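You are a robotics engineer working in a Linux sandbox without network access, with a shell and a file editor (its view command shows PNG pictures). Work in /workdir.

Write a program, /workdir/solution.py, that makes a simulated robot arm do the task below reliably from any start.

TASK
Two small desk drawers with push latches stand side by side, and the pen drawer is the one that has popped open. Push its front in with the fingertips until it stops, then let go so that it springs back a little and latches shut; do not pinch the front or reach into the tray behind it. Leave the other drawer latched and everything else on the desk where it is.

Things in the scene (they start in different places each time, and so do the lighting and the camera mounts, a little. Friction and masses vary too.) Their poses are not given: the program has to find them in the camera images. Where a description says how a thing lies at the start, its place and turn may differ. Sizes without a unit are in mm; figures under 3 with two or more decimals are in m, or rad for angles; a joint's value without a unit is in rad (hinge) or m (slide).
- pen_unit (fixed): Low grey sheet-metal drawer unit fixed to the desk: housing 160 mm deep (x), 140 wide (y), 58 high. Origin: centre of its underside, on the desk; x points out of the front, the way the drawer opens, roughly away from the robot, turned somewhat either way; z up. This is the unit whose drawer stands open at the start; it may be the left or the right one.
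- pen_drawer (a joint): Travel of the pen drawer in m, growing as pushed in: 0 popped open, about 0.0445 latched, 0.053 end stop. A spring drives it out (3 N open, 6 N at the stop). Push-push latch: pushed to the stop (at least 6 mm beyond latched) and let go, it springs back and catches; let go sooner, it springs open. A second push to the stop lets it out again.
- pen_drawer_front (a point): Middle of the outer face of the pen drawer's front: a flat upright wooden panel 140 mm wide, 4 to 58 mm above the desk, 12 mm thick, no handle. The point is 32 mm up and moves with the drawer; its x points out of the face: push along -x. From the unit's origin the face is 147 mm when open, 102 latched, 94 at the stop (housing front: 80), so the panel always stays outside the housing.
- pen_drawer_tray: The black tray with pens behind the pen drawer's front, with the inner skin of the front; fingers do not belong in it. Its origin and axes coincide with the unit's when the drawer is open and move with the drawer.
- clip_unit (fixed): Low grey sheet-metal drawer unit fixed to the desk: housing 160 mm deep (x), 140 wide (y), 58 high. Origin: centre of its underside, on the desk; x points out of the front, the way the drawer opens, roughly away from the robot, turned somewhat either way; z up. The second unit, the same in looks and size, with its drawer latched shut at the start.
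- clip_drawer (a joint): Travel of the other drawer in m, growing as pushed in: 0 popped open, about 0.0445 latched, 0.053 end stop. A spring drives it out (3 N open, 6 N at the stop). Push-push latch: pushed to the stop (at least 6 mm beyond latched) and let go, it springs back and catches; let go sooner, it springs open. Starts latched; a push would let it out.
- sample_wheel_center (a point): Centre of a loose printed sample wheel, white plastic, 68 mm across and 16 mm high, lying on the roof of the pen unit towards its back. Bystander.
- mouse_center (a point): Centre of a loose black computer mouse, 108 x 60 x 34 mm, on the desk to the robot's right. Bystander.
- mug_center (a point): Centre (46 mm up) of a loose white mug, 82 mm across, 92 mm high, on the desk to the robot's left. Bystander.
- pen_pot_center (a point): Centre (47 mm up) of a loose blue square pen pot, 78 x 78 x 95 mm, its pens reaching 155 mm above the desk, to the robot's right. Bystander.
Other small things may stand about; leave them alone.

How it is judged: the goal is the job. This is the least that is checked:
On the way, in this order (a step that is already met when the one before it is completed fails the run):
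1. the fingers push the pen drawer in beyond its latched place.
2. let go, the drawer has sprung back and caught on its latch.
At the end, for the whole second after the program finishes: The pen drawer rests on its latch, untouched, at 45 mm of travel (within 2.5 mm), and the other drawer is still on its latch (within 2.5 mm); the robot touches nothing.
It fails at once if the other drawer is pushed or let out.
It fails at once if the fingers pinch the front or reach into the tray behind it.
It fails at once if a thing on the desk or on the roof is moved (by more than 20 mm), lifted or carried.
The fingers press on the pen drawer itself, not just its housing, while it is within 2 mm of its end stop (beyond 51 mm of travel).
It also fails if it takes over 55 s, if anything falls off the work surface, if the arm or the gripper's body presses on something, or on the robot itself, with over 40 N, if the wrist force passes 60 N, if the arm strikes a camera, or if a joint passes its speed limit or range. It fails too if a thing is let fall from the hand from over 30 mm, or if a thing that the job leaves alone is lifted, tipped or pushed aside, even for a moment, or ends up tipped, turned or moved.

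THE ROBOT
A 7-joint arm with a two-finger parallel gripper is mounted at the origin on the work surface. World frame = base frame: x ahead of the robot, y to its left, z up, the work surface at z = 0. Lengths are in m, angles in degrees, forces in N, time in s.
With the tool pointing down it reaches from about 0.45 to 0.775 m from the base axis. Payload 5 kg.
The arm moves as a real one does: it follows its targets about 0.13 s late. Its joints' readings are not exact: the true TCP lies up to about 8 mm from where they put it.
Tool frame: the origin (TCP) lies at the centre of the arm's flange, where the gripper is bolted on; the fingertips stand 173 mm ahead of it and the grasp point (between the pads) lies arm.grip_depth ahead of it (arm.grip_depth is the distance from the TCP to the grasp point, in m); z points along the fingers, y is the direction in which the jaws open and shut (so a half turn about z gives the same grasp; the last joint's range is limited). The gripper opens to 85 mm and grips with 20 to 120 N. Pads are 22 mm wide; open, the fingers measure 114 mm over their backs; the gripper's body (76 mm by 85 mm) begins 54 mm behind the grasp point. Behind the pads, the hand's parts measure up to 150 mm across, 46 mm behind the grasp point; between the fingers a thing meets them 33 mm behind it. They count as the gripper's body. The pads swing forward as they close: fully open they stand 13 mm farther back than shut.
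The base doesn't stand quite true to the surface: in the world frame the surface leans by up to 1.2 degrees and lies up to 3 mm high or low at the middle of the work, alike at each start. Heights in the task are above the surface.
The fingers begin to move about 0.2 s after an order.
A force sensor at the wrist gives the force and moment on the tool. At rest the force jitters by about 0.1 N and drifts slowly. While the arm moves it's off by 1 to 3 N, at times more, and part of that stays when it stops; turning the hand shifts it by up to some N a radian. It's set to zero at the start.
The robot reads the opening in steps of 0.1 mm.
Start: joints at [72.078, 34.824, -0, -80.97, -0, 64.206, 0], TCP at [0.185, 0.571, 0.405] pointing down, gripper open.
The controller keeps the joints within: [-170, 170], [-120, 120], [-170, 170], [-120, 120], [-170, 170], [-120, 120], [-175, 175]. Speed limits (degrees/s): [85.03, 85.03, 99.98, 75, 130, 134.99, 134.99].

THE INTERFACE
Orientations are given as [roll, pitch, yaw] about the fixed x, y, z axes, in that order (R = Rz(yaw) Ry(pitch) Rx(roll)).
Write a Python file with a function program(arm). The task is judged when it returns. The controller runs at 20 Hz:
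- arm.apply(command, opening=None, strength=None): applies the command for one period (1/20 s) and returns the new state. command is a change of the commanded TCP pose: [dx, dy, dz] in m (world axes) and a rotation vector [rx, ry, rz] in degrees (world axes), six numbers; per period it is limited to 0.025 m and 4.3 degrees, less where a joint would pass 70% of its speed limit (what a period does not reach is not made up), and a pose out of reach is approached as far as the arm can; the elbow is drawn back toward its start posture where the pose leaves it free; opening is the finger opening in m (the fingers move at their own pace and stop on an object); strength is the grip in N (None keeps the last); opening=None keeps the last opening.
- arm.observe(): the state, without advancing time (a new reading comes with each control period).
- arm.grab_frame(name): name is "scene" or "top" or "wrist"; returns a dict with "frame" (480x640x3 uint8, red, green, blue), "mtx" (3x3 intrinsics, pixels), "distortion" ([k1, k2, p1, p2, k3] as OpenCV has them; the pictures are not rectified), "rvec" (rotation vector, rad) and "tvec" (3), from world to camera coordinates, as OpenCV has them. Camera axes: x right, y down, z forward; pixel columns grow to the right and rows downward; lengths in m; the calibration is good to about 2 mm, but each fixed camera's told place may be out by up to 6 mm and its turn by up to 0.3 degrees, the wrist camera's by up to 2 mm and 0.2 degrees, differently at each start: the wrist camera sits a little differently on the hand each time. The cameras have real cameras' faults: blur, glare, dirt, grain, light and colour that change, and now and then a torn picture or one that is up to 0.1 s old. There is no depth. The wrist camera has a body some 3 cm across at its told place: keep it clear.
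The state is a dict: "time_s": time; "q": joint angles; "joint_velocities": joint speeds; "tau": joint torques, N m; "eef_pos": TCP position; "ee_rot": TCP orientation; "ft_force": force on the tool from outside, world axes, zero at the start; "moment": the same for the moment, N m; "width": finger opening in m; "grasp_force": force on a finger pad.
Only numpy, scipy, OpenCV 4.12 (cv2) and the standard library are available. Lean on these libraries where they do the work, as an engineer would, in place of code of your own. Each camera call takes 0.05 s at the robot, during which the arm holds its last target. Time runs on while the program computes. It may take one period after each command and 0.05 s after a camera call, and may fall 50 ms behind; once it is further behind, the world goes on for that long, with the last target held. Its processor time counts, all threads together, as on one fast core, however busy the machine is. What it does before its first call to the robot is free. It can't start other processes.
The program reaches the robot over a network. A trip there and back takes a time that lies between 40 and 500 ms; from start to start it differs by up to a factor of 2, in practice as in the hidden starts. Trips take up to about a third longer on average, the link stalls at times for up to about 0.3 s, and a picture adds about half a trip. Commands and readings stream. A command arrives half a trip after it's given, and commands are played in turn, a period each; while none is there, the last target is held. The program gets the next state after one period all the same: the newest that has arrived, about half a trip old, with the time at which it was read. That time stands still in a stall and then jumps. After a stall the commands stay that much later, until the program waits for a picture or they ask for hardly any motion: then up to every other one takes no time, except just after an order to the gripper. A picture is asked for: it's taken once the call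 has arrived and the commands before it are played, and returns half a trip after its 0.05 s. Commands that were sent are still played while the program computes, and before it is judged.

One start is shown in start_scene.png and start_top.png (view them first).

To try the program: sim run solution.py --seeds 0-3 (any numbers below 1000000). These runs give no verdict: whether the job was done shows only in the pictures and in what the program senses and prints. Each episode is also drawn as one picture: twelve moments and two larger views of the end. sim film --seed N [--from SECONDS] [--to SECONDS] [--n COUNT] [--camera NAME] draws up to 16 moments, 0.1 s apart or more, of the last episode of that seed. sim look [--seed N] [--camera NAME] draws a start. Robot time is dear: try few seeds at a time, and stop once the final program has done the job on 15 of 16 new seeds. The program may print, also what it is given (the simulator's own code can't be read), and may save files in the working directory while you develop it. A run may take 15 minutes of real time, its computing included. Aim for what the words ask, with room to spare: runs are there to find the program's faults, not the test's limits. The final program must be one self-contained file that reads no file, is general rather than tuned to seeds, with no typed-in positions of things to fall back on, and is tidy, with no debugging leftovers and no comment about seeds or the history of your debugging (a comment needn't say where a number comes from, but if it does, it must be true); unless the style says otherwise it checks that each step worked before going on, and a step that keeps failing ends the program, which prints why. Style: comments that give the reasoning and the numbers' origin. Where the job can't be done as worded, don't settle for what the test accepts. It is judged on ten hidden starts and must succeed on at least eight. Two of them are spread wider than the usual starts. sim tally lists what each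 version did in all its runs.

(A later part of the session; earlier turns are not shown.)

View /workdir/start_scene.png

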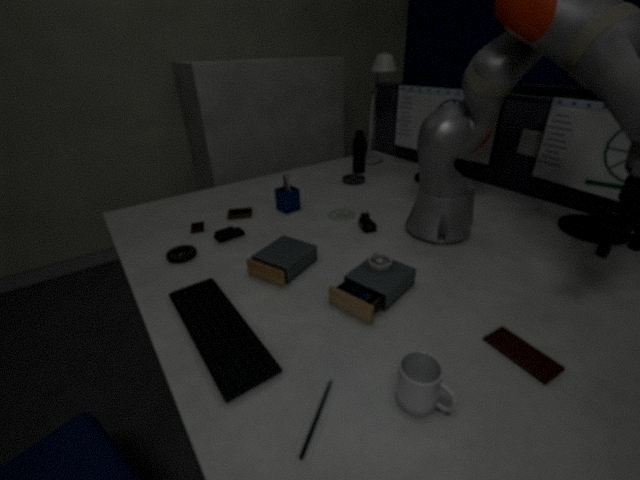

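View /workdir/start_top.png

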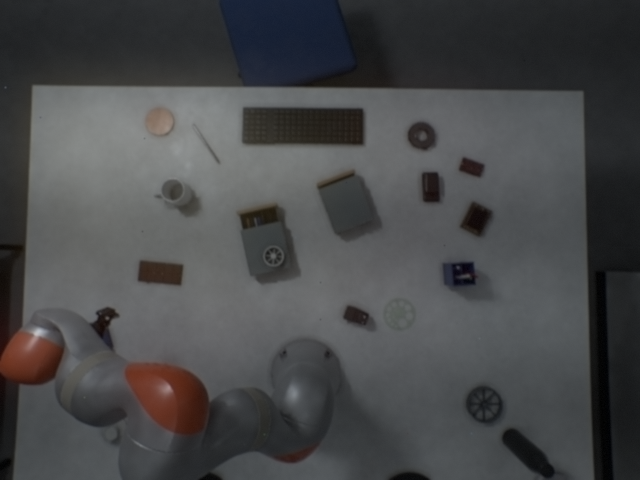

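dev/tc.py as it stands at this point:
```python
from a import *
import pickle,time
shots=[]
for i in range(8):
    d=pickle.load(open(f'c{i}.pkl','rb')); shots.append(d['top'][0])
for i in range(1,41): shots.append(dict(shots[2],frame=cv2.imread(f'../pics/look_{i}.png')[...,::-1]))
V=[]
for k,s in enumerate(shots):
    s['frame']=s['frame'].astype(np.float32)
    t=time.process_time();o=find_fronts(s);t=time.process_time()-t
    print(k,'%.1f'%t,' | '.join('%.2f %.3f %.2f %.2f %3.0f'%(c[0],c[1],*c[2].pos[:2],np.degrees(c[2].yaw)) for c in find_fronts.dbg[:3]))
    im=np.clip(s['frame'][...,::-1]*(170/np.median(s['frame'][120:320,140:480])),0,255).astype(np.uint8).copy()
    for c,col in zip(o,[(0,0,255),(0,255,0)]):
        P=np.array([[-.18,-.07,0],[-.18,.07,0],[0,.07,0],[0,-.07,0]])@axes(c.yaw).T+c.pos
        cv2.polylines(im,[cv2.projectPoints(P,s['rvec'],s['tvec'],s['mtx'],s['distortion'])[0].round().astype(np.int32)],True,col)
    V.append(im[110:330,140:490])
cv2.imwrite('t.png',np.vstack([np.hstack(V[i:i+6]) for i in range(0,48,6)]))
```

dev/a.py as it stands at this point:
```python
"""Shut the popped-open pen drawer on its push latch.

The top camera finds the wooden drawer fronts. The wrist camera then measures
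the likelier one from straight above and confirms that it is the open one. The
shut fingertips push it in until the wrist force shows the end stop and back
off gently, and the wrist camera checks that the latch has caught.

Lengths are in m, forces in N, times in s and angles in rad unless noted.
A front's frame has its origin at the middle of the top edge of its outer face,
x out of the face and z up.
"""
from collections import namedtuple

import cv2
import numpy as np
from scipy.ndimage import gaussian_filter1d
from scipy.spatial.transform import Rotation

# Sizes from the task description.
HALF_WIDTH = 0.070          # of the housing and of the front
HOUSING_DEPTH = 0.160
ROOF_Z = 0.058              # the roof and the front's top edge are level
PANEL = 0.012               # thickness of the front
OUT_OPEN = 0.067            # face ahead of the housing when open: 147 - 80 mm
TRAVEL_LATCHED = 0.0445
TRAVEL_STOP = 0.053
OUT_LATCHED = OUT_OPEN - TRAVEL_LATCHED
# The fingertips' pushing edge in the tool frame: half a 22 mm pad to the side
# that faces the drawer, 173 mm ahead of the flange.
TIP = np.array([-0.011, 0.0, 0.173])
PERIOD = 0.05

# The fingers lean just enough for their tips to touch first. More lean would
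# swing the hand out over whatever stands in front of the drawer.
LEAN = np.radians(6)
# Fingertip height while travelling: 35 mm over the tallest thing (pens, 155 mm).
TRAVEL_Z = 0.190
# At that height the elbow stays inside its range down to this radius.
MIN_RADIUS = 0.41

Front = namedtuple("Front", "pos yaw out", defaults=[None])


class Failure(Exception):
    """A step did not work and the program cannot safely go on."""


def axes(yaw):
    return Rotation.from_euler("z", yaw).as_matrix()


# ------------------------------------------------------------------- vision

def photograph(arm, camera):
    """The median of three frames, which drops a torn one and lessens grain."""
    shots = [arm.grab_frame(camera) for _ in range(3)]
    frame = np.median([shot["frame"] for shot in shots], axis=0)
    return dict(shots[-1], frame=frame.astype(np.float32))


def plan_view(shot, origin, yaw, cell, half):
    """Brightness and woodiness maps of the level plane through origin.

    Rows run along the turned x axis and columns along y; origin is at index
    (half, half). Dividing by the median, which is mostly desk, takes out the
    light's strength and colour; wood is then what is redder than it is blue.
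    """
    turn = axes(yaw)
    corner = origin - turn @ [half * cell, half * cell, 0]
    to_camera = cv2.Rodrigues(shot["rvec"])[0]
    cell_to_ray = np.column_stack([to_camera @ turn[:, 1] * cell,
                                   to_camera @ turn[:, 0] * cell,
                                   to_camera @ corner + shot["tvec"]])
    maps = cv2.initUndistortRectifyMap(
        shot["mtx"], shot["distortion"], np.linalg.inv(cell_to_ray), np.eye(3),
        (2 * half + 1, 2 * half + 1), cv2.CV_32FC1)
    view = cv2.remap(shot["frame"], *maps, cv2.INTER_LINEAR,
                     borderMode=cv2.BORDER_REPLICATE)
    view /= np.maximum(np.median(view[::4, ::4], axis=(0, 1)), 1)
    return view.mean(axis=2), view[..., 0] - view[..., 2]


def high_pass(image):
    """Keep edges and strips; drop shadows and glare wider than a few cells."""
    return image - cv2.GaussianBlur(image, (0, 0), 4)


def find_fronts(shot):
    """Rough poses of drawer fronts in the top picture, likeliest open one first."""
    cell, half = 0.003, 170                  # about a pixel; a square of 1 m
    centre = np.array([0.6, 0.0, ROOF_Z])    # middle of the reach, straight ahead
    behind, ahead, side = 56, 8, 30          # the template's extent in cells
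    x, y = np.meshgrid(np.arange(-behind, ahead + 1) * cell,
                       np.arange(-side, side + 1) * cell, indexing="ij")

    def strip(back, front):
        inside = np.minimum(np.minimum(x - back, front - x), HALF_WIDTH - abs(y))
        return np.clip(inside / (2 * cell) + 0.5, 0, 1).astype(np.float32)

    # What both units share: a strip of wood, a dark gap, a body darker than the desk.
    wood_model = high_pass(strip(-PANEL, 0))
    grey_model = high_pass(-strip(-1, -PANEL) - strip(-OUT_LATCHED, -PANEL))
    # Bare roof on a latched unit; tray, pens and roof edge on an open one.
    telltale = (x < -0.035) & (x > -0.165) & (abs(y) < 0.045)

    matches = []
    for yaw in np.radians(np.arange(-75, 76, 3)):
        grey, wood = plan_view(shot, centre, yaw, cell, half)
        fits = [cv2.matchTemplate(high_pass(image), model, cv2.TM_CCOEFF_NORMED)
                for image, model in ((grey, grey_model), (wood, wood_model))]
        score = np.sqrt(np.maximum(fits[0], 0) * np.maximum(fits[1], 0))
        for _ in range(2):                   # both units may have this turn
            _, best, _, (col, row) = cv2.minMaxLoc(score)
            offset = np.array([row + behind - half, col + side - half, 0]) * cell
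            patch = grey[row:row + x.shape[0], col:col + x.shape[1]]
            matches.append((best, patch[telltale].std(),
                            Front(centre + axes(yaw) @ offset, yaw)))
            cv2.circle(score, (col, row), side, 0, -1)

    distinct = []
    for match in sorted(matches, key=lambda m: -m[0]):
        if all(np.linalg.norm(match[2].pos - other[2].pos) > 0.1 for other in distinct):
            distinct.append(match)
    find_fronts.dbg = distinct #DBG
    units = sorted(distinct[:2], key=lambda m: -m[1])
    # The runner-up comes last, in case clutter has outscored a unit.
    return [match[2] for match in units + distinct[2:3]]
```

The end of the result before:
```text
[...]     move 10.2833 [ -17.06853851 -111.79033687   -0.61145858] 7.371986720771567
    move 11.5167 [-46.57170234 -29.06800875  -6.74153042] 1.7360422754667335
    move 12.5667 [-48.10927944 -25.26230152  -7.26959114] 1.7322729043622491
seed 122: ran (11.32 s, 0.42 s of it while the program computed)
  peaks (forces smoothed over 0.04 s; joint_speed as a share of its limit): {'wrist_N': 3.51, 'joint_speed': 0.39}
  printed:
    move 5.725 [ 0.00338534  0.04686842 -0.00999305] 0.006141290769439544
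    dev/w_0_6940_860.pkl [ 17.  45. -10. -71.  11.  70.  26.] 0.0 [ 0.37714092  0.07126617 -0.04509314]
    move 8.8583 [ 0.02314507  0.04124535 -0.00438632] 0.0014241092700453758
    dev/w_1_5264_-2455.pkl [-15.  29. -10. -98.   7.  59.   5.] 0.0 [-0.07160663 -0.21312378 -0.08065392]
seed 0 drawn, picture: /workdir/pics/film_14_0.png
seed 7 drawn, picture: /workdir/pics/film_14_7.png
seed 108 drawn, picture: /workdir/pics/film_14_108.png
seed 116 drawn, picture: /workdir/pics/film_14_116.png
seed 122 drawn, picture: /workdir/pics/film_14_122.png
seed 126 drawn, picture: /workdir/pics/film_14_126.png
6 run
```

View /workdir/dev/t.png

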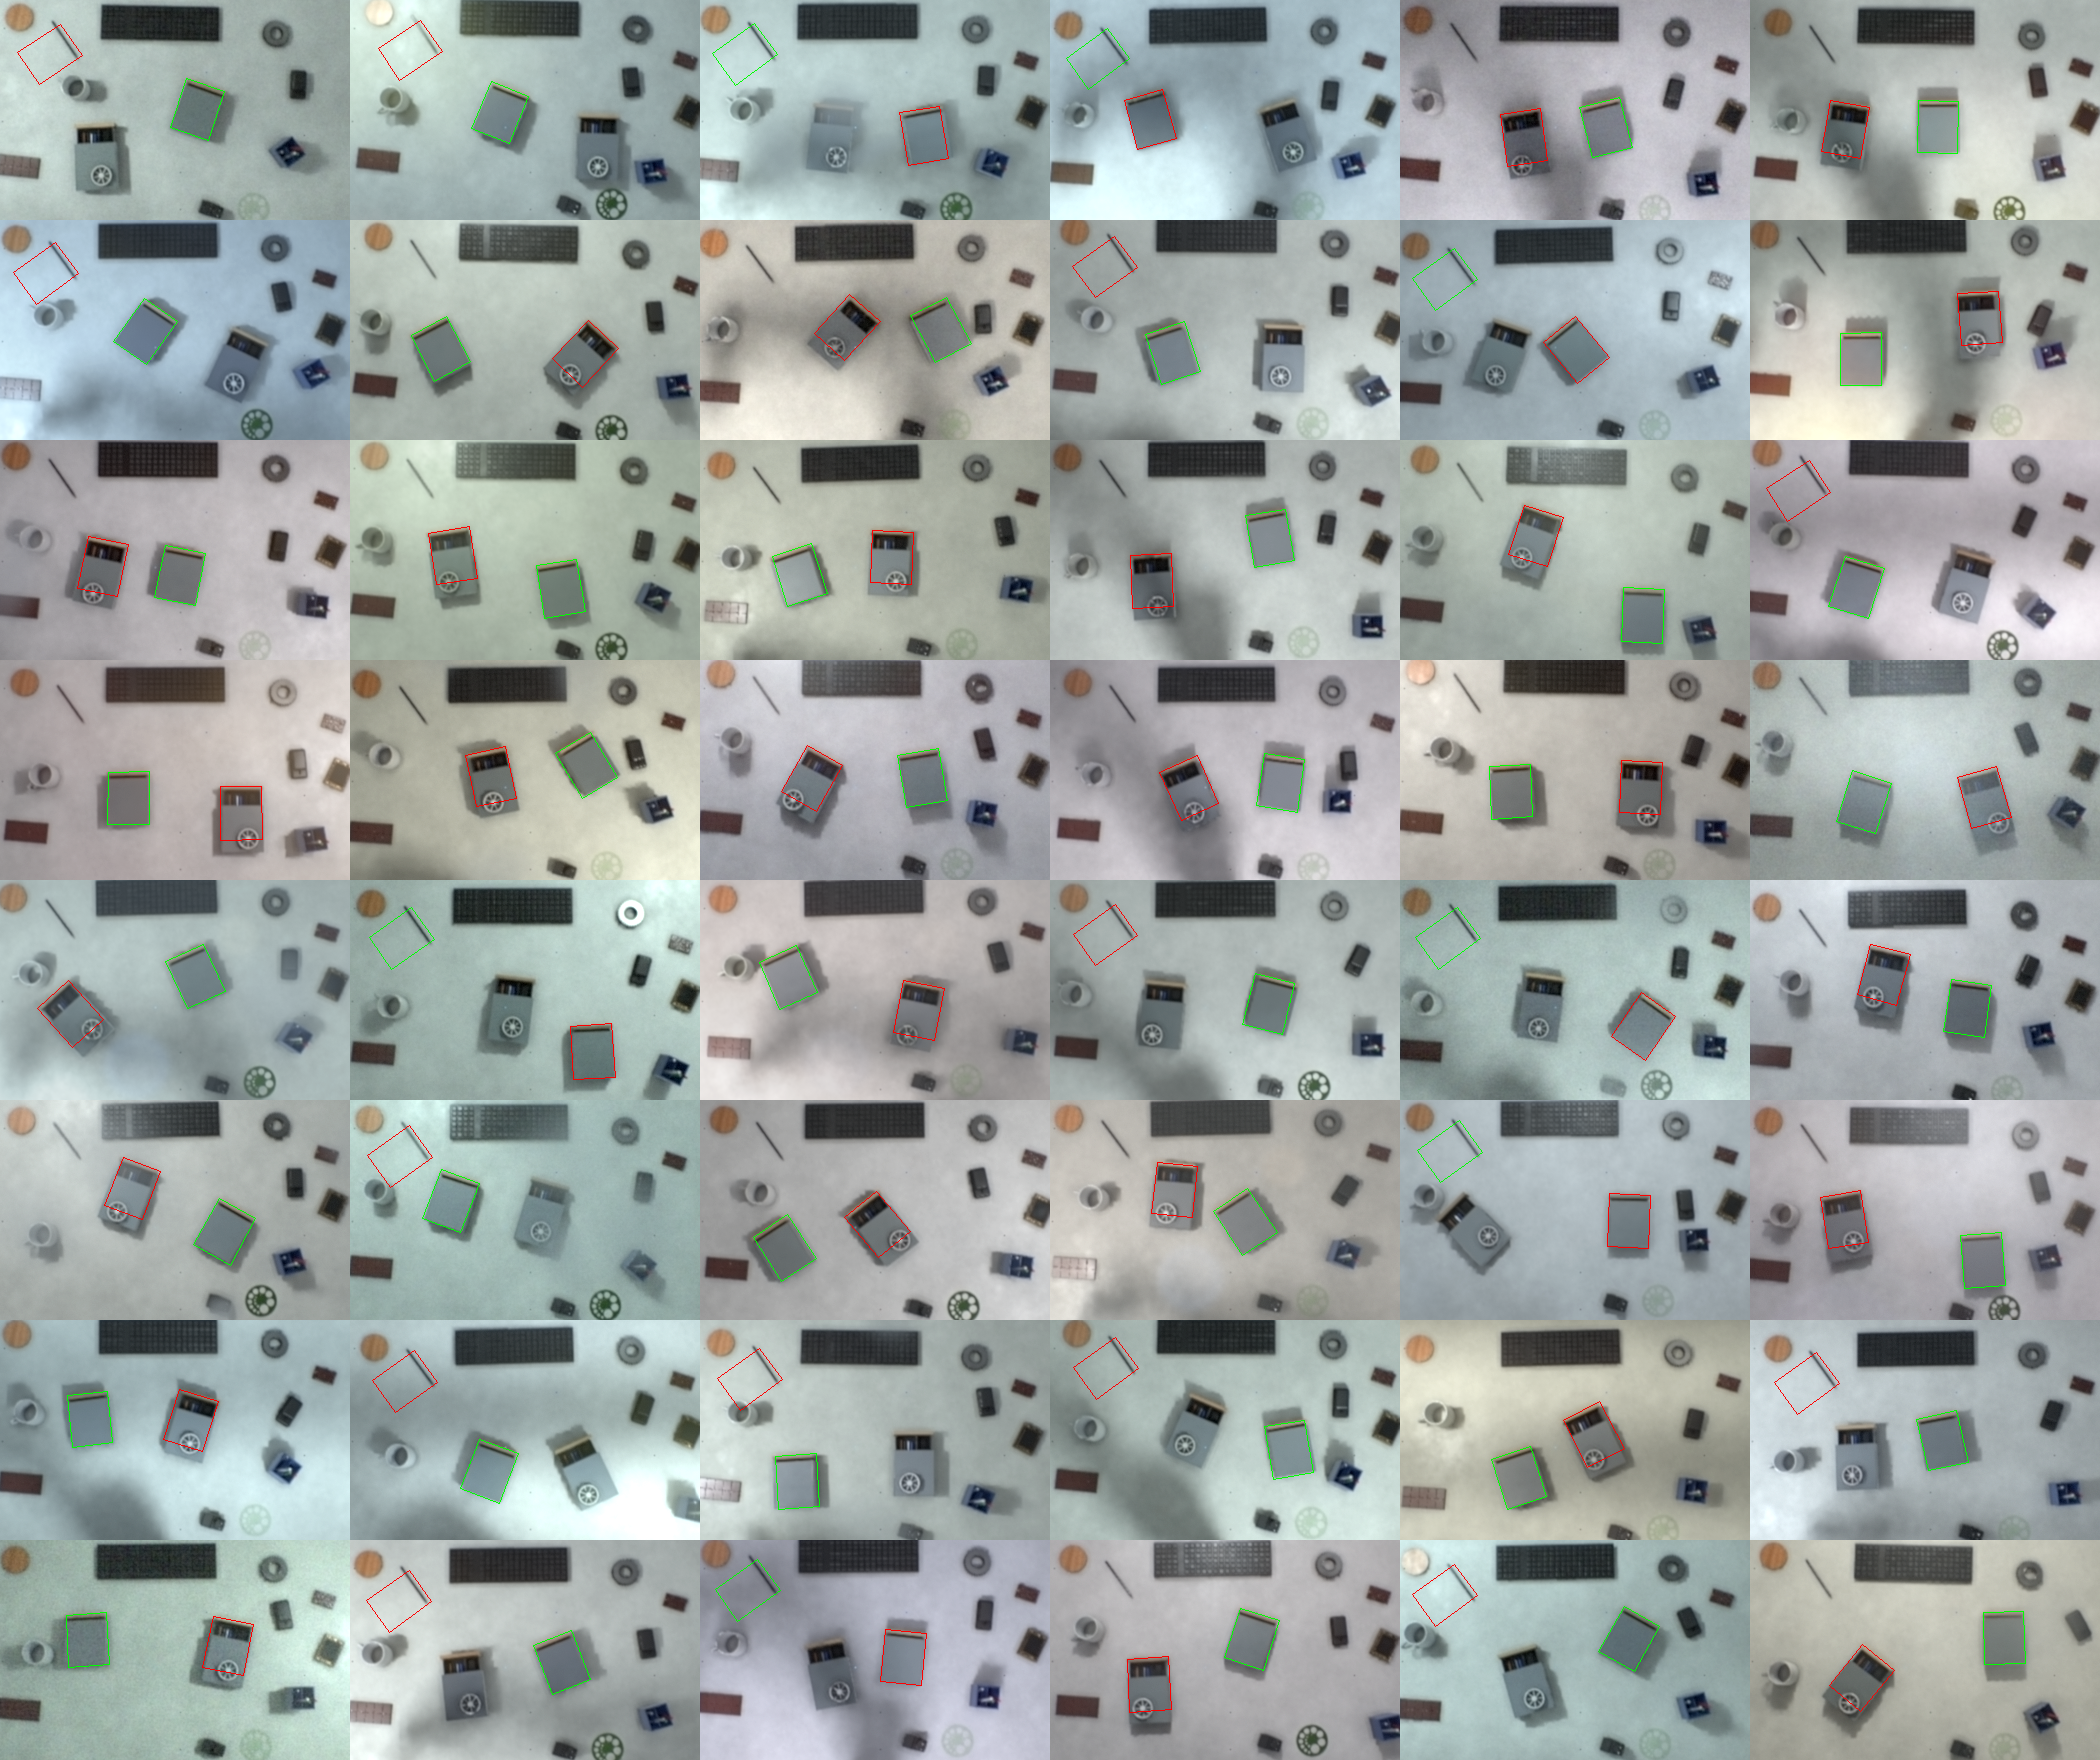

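```bash
cd /workdir/dev; python3 - <<'E'
s=open('a.py').read()
s=s.replace('''    wood_model = high_pass(strip(-PANEL, 0))
    grey_model = high_pass(-strip(-1, -PANEL) - strip(-OUT_LATCHED, -PANEL))
''','''    # The high-passed maps place the front; the plain one rejects thin things.
    body = -strip(-1, -PANEL)
    models = (high_pass(strip(-PANEL, 0)),
              high_pass(body - 0.5 * strip(-OUT_LATCHED, -PANEL)), body)
''')
s=s.replace('''        fits = [cv2.matchTemplate(high_pass(image), model, cv2.TM_CCOEFF_NORMED)
                for image, model in ((grey, grey_model), (wood, wood_model))]
        score = np.sqrt(np.maximum(fits[0], 0) * np.maximum(fits[1], 0))
''','''        fits = [cv2.matchTemplate(image, model, cv2.TM_CCOEFF_NORMED) for image, model
                in zip((high_pass(wood), high_pass(grey), grey), models)]
        score = np.cbrt(np.maximum(fits, 0).prod(axis=0))
''')
s=s.replace('''        if all(np.linalg.norm(match[2].pos - other[2].pos) > 0.1 for other in distinct):
''','''        pos = match[2].pos
        if (RADIUS_MIN - 0.1 < np.linalg.norm(pos[:2]) < RADIUS_MAX + 0.03
                and all(np.linalg.norm(pos - other[2].pos) > 0.1 for other in distinct)):
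''').replace("MIN_RADIUS = 0.41","RADIUS_MIN = 0.41\nRADIUS_MAX = 0.775")
open('a.py','w').write(s)
E
sed -i s/MIN_RADIUS/RADIUS_MIN/ m.py; python3 tc.py
cat > vw.py <<'E'
from a import *
import glob,pickle
A=[];B=[]
for n in sorted(glob.glob('w_*.pkl')):
    s,f=pickle.load(open(n,'rb'));f=Front(*f)
    A.append(np.clip(s['frame'][...,::-1]*150/np.median(s['frame']),0,255).astype(np.uint8))
    g,w=plan_view(s,f.pos,f.yaw,0.0005,220)
    B.append(np.vstack([np.clip(g*170,0,255)[::-1][120:],np.clip(w*200+100,0,255)[::-1][120:]]).astype(np.uint8))
cv2.imwrite('w.png',np.vstack([np.hstack(A[i:i+3]) for i in (0,3,6)]))
cv2.imwrite('s.png',np.vstack([np.hstack(B[i:i+5]) for i in (0,5)]))
E
python3 vw.py
```

View /workdir/dev/w.png

View /workdir/dev/s.png

```text
0 0.5 0.64 0.010 0.65 -0.15 -18 | 0.50 0.237 0.51 0.23   6 | 0.47 0.026 0.56 -0.03  72
1 0.5 0.62 0.081 0.59 -0.01 -21 | 0.55 0.192 0.53 -0.28   0 | 0.47 0.058 0.52 0.16  69
2 0.5 0.60 0.029 0.55 -0.19   9 | 0.47 0.057 0.57 0.10  -6 | 0.29 0.019 0.46 -0.31 -75
3 0.5 0.68 0.049 0.61 0.26  15 | 0.58 0.174 0.57 -0.21  18 | 0.31 0.316 0.62 -0.36  75
4 0.5 0.60 0.161 0.55 0.14   9 | 0.58 0.019 0.58 -0.13  15 | 0.36 0.331 0.64 -0.35  72
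5 0.6 0.57 0.167 0.58 0.24  -9 | 0.56 0.016 0.59 -0.07   0 | 0.28 0.090 0.44 0.35  75
6 0.6 0.58 0.165 0.52 -0.30 -27 | 0.57 0.013 0.61 0.01 -36 | 0.55 0.035 0.57 0.14  54
7 0.6 0.65 0.009 0.56 0.32  30 | 0.54 0.174 0.54 -0.29 -42 | 0.40 0.083 0.44 0.16 -66
8 0.6 0.50 0.180 0.63 -0.01 -42 | 0.47 0.024 0.62 -0.20  24 | 0.30 0.092 0.57 0.16  48
9 0.6 0.49 0.007 0.55 0.20  18 | 0.43 0.233 0.57 -0.24  -6 | 0.39 0.043 0.48 0.06 -72
10 0.6 0.59 0.023 0.56 0.02  39 | 0.57 0.160 0.58 0.18 -21 | 0.48 0.059 0.52 -0.12 -51
11 0.5 0.50 0.018 0.55 0.16   0 | 0.44 0.226 0.68 -0.21   0 | 0.21 0.191 0.61 -0.41  54
12 0.6 0.61 0.010 0.56 -0.08 -12 | 0.55 0.179 0.59 0.19 -12 | 0.26 0.086 0.46 0.31  75
13 0.6 0.66 0.013 0.51 -0.15   9 | 0.62 0.145 0.63 0.22   9 | 0.31 0.096 0.46 0.11 -75
14 0.6 0.50 0.097 0.56 0.22  18 | 0.46 0.225 0.62 -0.10  -3 | 0.25 0.139 0.25 -0.22 -12
15 0.6 0.56 0.006 0.68 -0.18   9 | 0.56 0.164 0.54 0.21   3 | 0.33 0.303 0.65 -0.36  75
16 0.6 0.73 0.022 0.42 -0.27  -3 | 0.59 0.138 0.69 0.07 -18 | 0.34 0.103 0.55 0.22  69
17 0.6 0.53 0.021 0.51 0.16 -18 | 0.42 0.226 0.54 -0.21 -18 | 0.26 0.033 0.43 0.29  72
18 0.6 0.60 0.008 0.55 0.12   0 | 0.45 0.141 0.50 -0.26   0 | 0.23 0.023 0.44 0.04 -75
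19 0.6 0.52 0.008 0.64 -0.20  30 | 0.48 0.204 0.62 0.09  12 | 0.26 0.025 0.60 -0.35 -60
20 0.6 0.72 0.023 0.61 -0.19   9 | 0.52 0.157 0.61 0.13 -30 | 0.29 0.022 0.51 -0.30 -75
21 0.6 0.59 0.006 0.60 -0.25  -9 | 0.50 0.225 0.58 0.12  24 | 0.31 0.025 0.50 -0.14  75
22 0.6 0.58 0.021 0.57 0.18   3 | 0.52 0.172 0.58 -0.27  -3 | 0.28 0.071 0.56 0.08 -18
23 0.6 0.68 0.084 0.55 -0.22  15 | 0.60 0.052 0.53 0.14 -18 | 0.40 0.045 0.41 0.26  72
24 0.5 0.68 0.012 0.68 -0.07  24 | 0.56 0.128 0.54 0.38  42 | 0.30 0.012 0.62 -0.23 -66
25 0.5 0.60 0.022 0.43 -0.26   3 | 0.53 0.196 0.60 -0.00  -9 | 0.30 0.364 0.65 -0.41  63
26 0.5 0.50 0.081 0.70 0.25  27 | 0.49 0.161 0.57 -0.21 -12 | 0.31 0.073 0.44 -0.09  75
27 0.6 0.62 0.015 0.59 -0.21 -15 | 0.58 0.164 0.58 0.16  -9 | 0.41 0.015 0.50 -0.10  75
28 0.6 0.60 0.049 0.52 -0.30 -36 | 0.56 0.178 0.61 0.07  -9 | 0.31 0.340 0.64 -0.36  75
29 0.6 0.73 0.014 0.58 -0.20  -9 | 0.57 0.161 0.70 0.08 -15 | 0.36 0.031 0.44 -0.09  75
30 0.6 0.61 0.010 0.56 -0.26 -30 | 0.48 0.107 0.72 0.07 -18 | 0.44 0.043 0.49 -0.12  60
31 0.5 0.60 0.045 0.66 0.16 -18 | 0.51 0.100 0.65 -0.14 -18 | 0.42 0.069 0.57 0.31  72
32 0.6 0.56 0.011 0.50 0.32  33 | 0.52 0.190 0.58 0.01  36 | 0.37 0.020 0.45 0.19 -57
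33 0.6 0.59 0.033 0.61 -0.09  33 | 0.44 0.184 0.72 0.12  -6 | 0.26 0.227 0.65 -0.43  57
34 0.5 0.75 0.022 0.61 -0.23  -3 | 0.49 0.184 0.58 0.39  45 | 0.37 0.087 0.51 0.21 -42
35 0.5 0.81 0.020 0.47 -0.23   3 | 0.61 0.127 0.61 0.25   9 | 0.28 0.104 0.45 0.13 -75
36 0.5 0.48 0.021 0.68 0.27   6 | 0.43 0.245 0.68 -0.12 -18 | 0.35 0.331 0.65 -0.40  60
37 0.5 0.47 0.267 0.50 -0.19  24 | 0.43 0.035 0.50 0.05 -21 | 0.38 0.127 0.40 -0.34 -66
38 0.5 0.57 0.128 0.47 0.20   6 | 0.49 0.218 0.55 -0.18   0 | 0.27 0.220 0.73 0.27 -51
39 0.6 0.56 0.006 0.58 -0.24   9 | 0.50 0.226 0.66 0.02 -24 | 0.29 0.024 0.49 -0.35 -75
40 0.5 0.52 0.039 0.49 0.15  18 | 0.48 0.179 0.62 -0.06  27 | 0.30 0.033 0.39 0.04 -72
41 0.5 0.67 0.010 0.61 -0.08   9 | 0.50 0.207 0.57 0.19   3 | 0.29 0.165 0.23 -0.23 -15
42 0.5 0.62 0.015 0.68 0.26   3 | 0.55 0.170 0.66 -0.24 -12 | 0.33 0.325 0.43 -0.43   9
43 0.5 0.70 0.017 0.59 -0.13  21 | 0.54 0.134 0.54 0.17   3 | 0.29 0.039 0.52 -0.26 -69
44 0.5 0.66 0.026 0.62 -0.15  -6 | 0.56 0.157 0.58 0.13   9 | 0.31 0.046 0.52 -0.05  75
45 0.5 0.67 0.023 0.68 -0.16 -18 | 0.58 0.147 0.53 0.22   3 | 0.39 0.043 0.56 -0.03  72
46 0.5 0.66 0.008 0.67 -0.28 -30 | 0.56 0.024 0.61 -0.14  60 | 0.52 0.203 0.56 0.15  15
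47 0.6 0.72 0.020 0.68 -0.31   0 | 0.54 0.135 0.53 0.12 -39 | 0.26 0.026 0.54 -0.22  75
```

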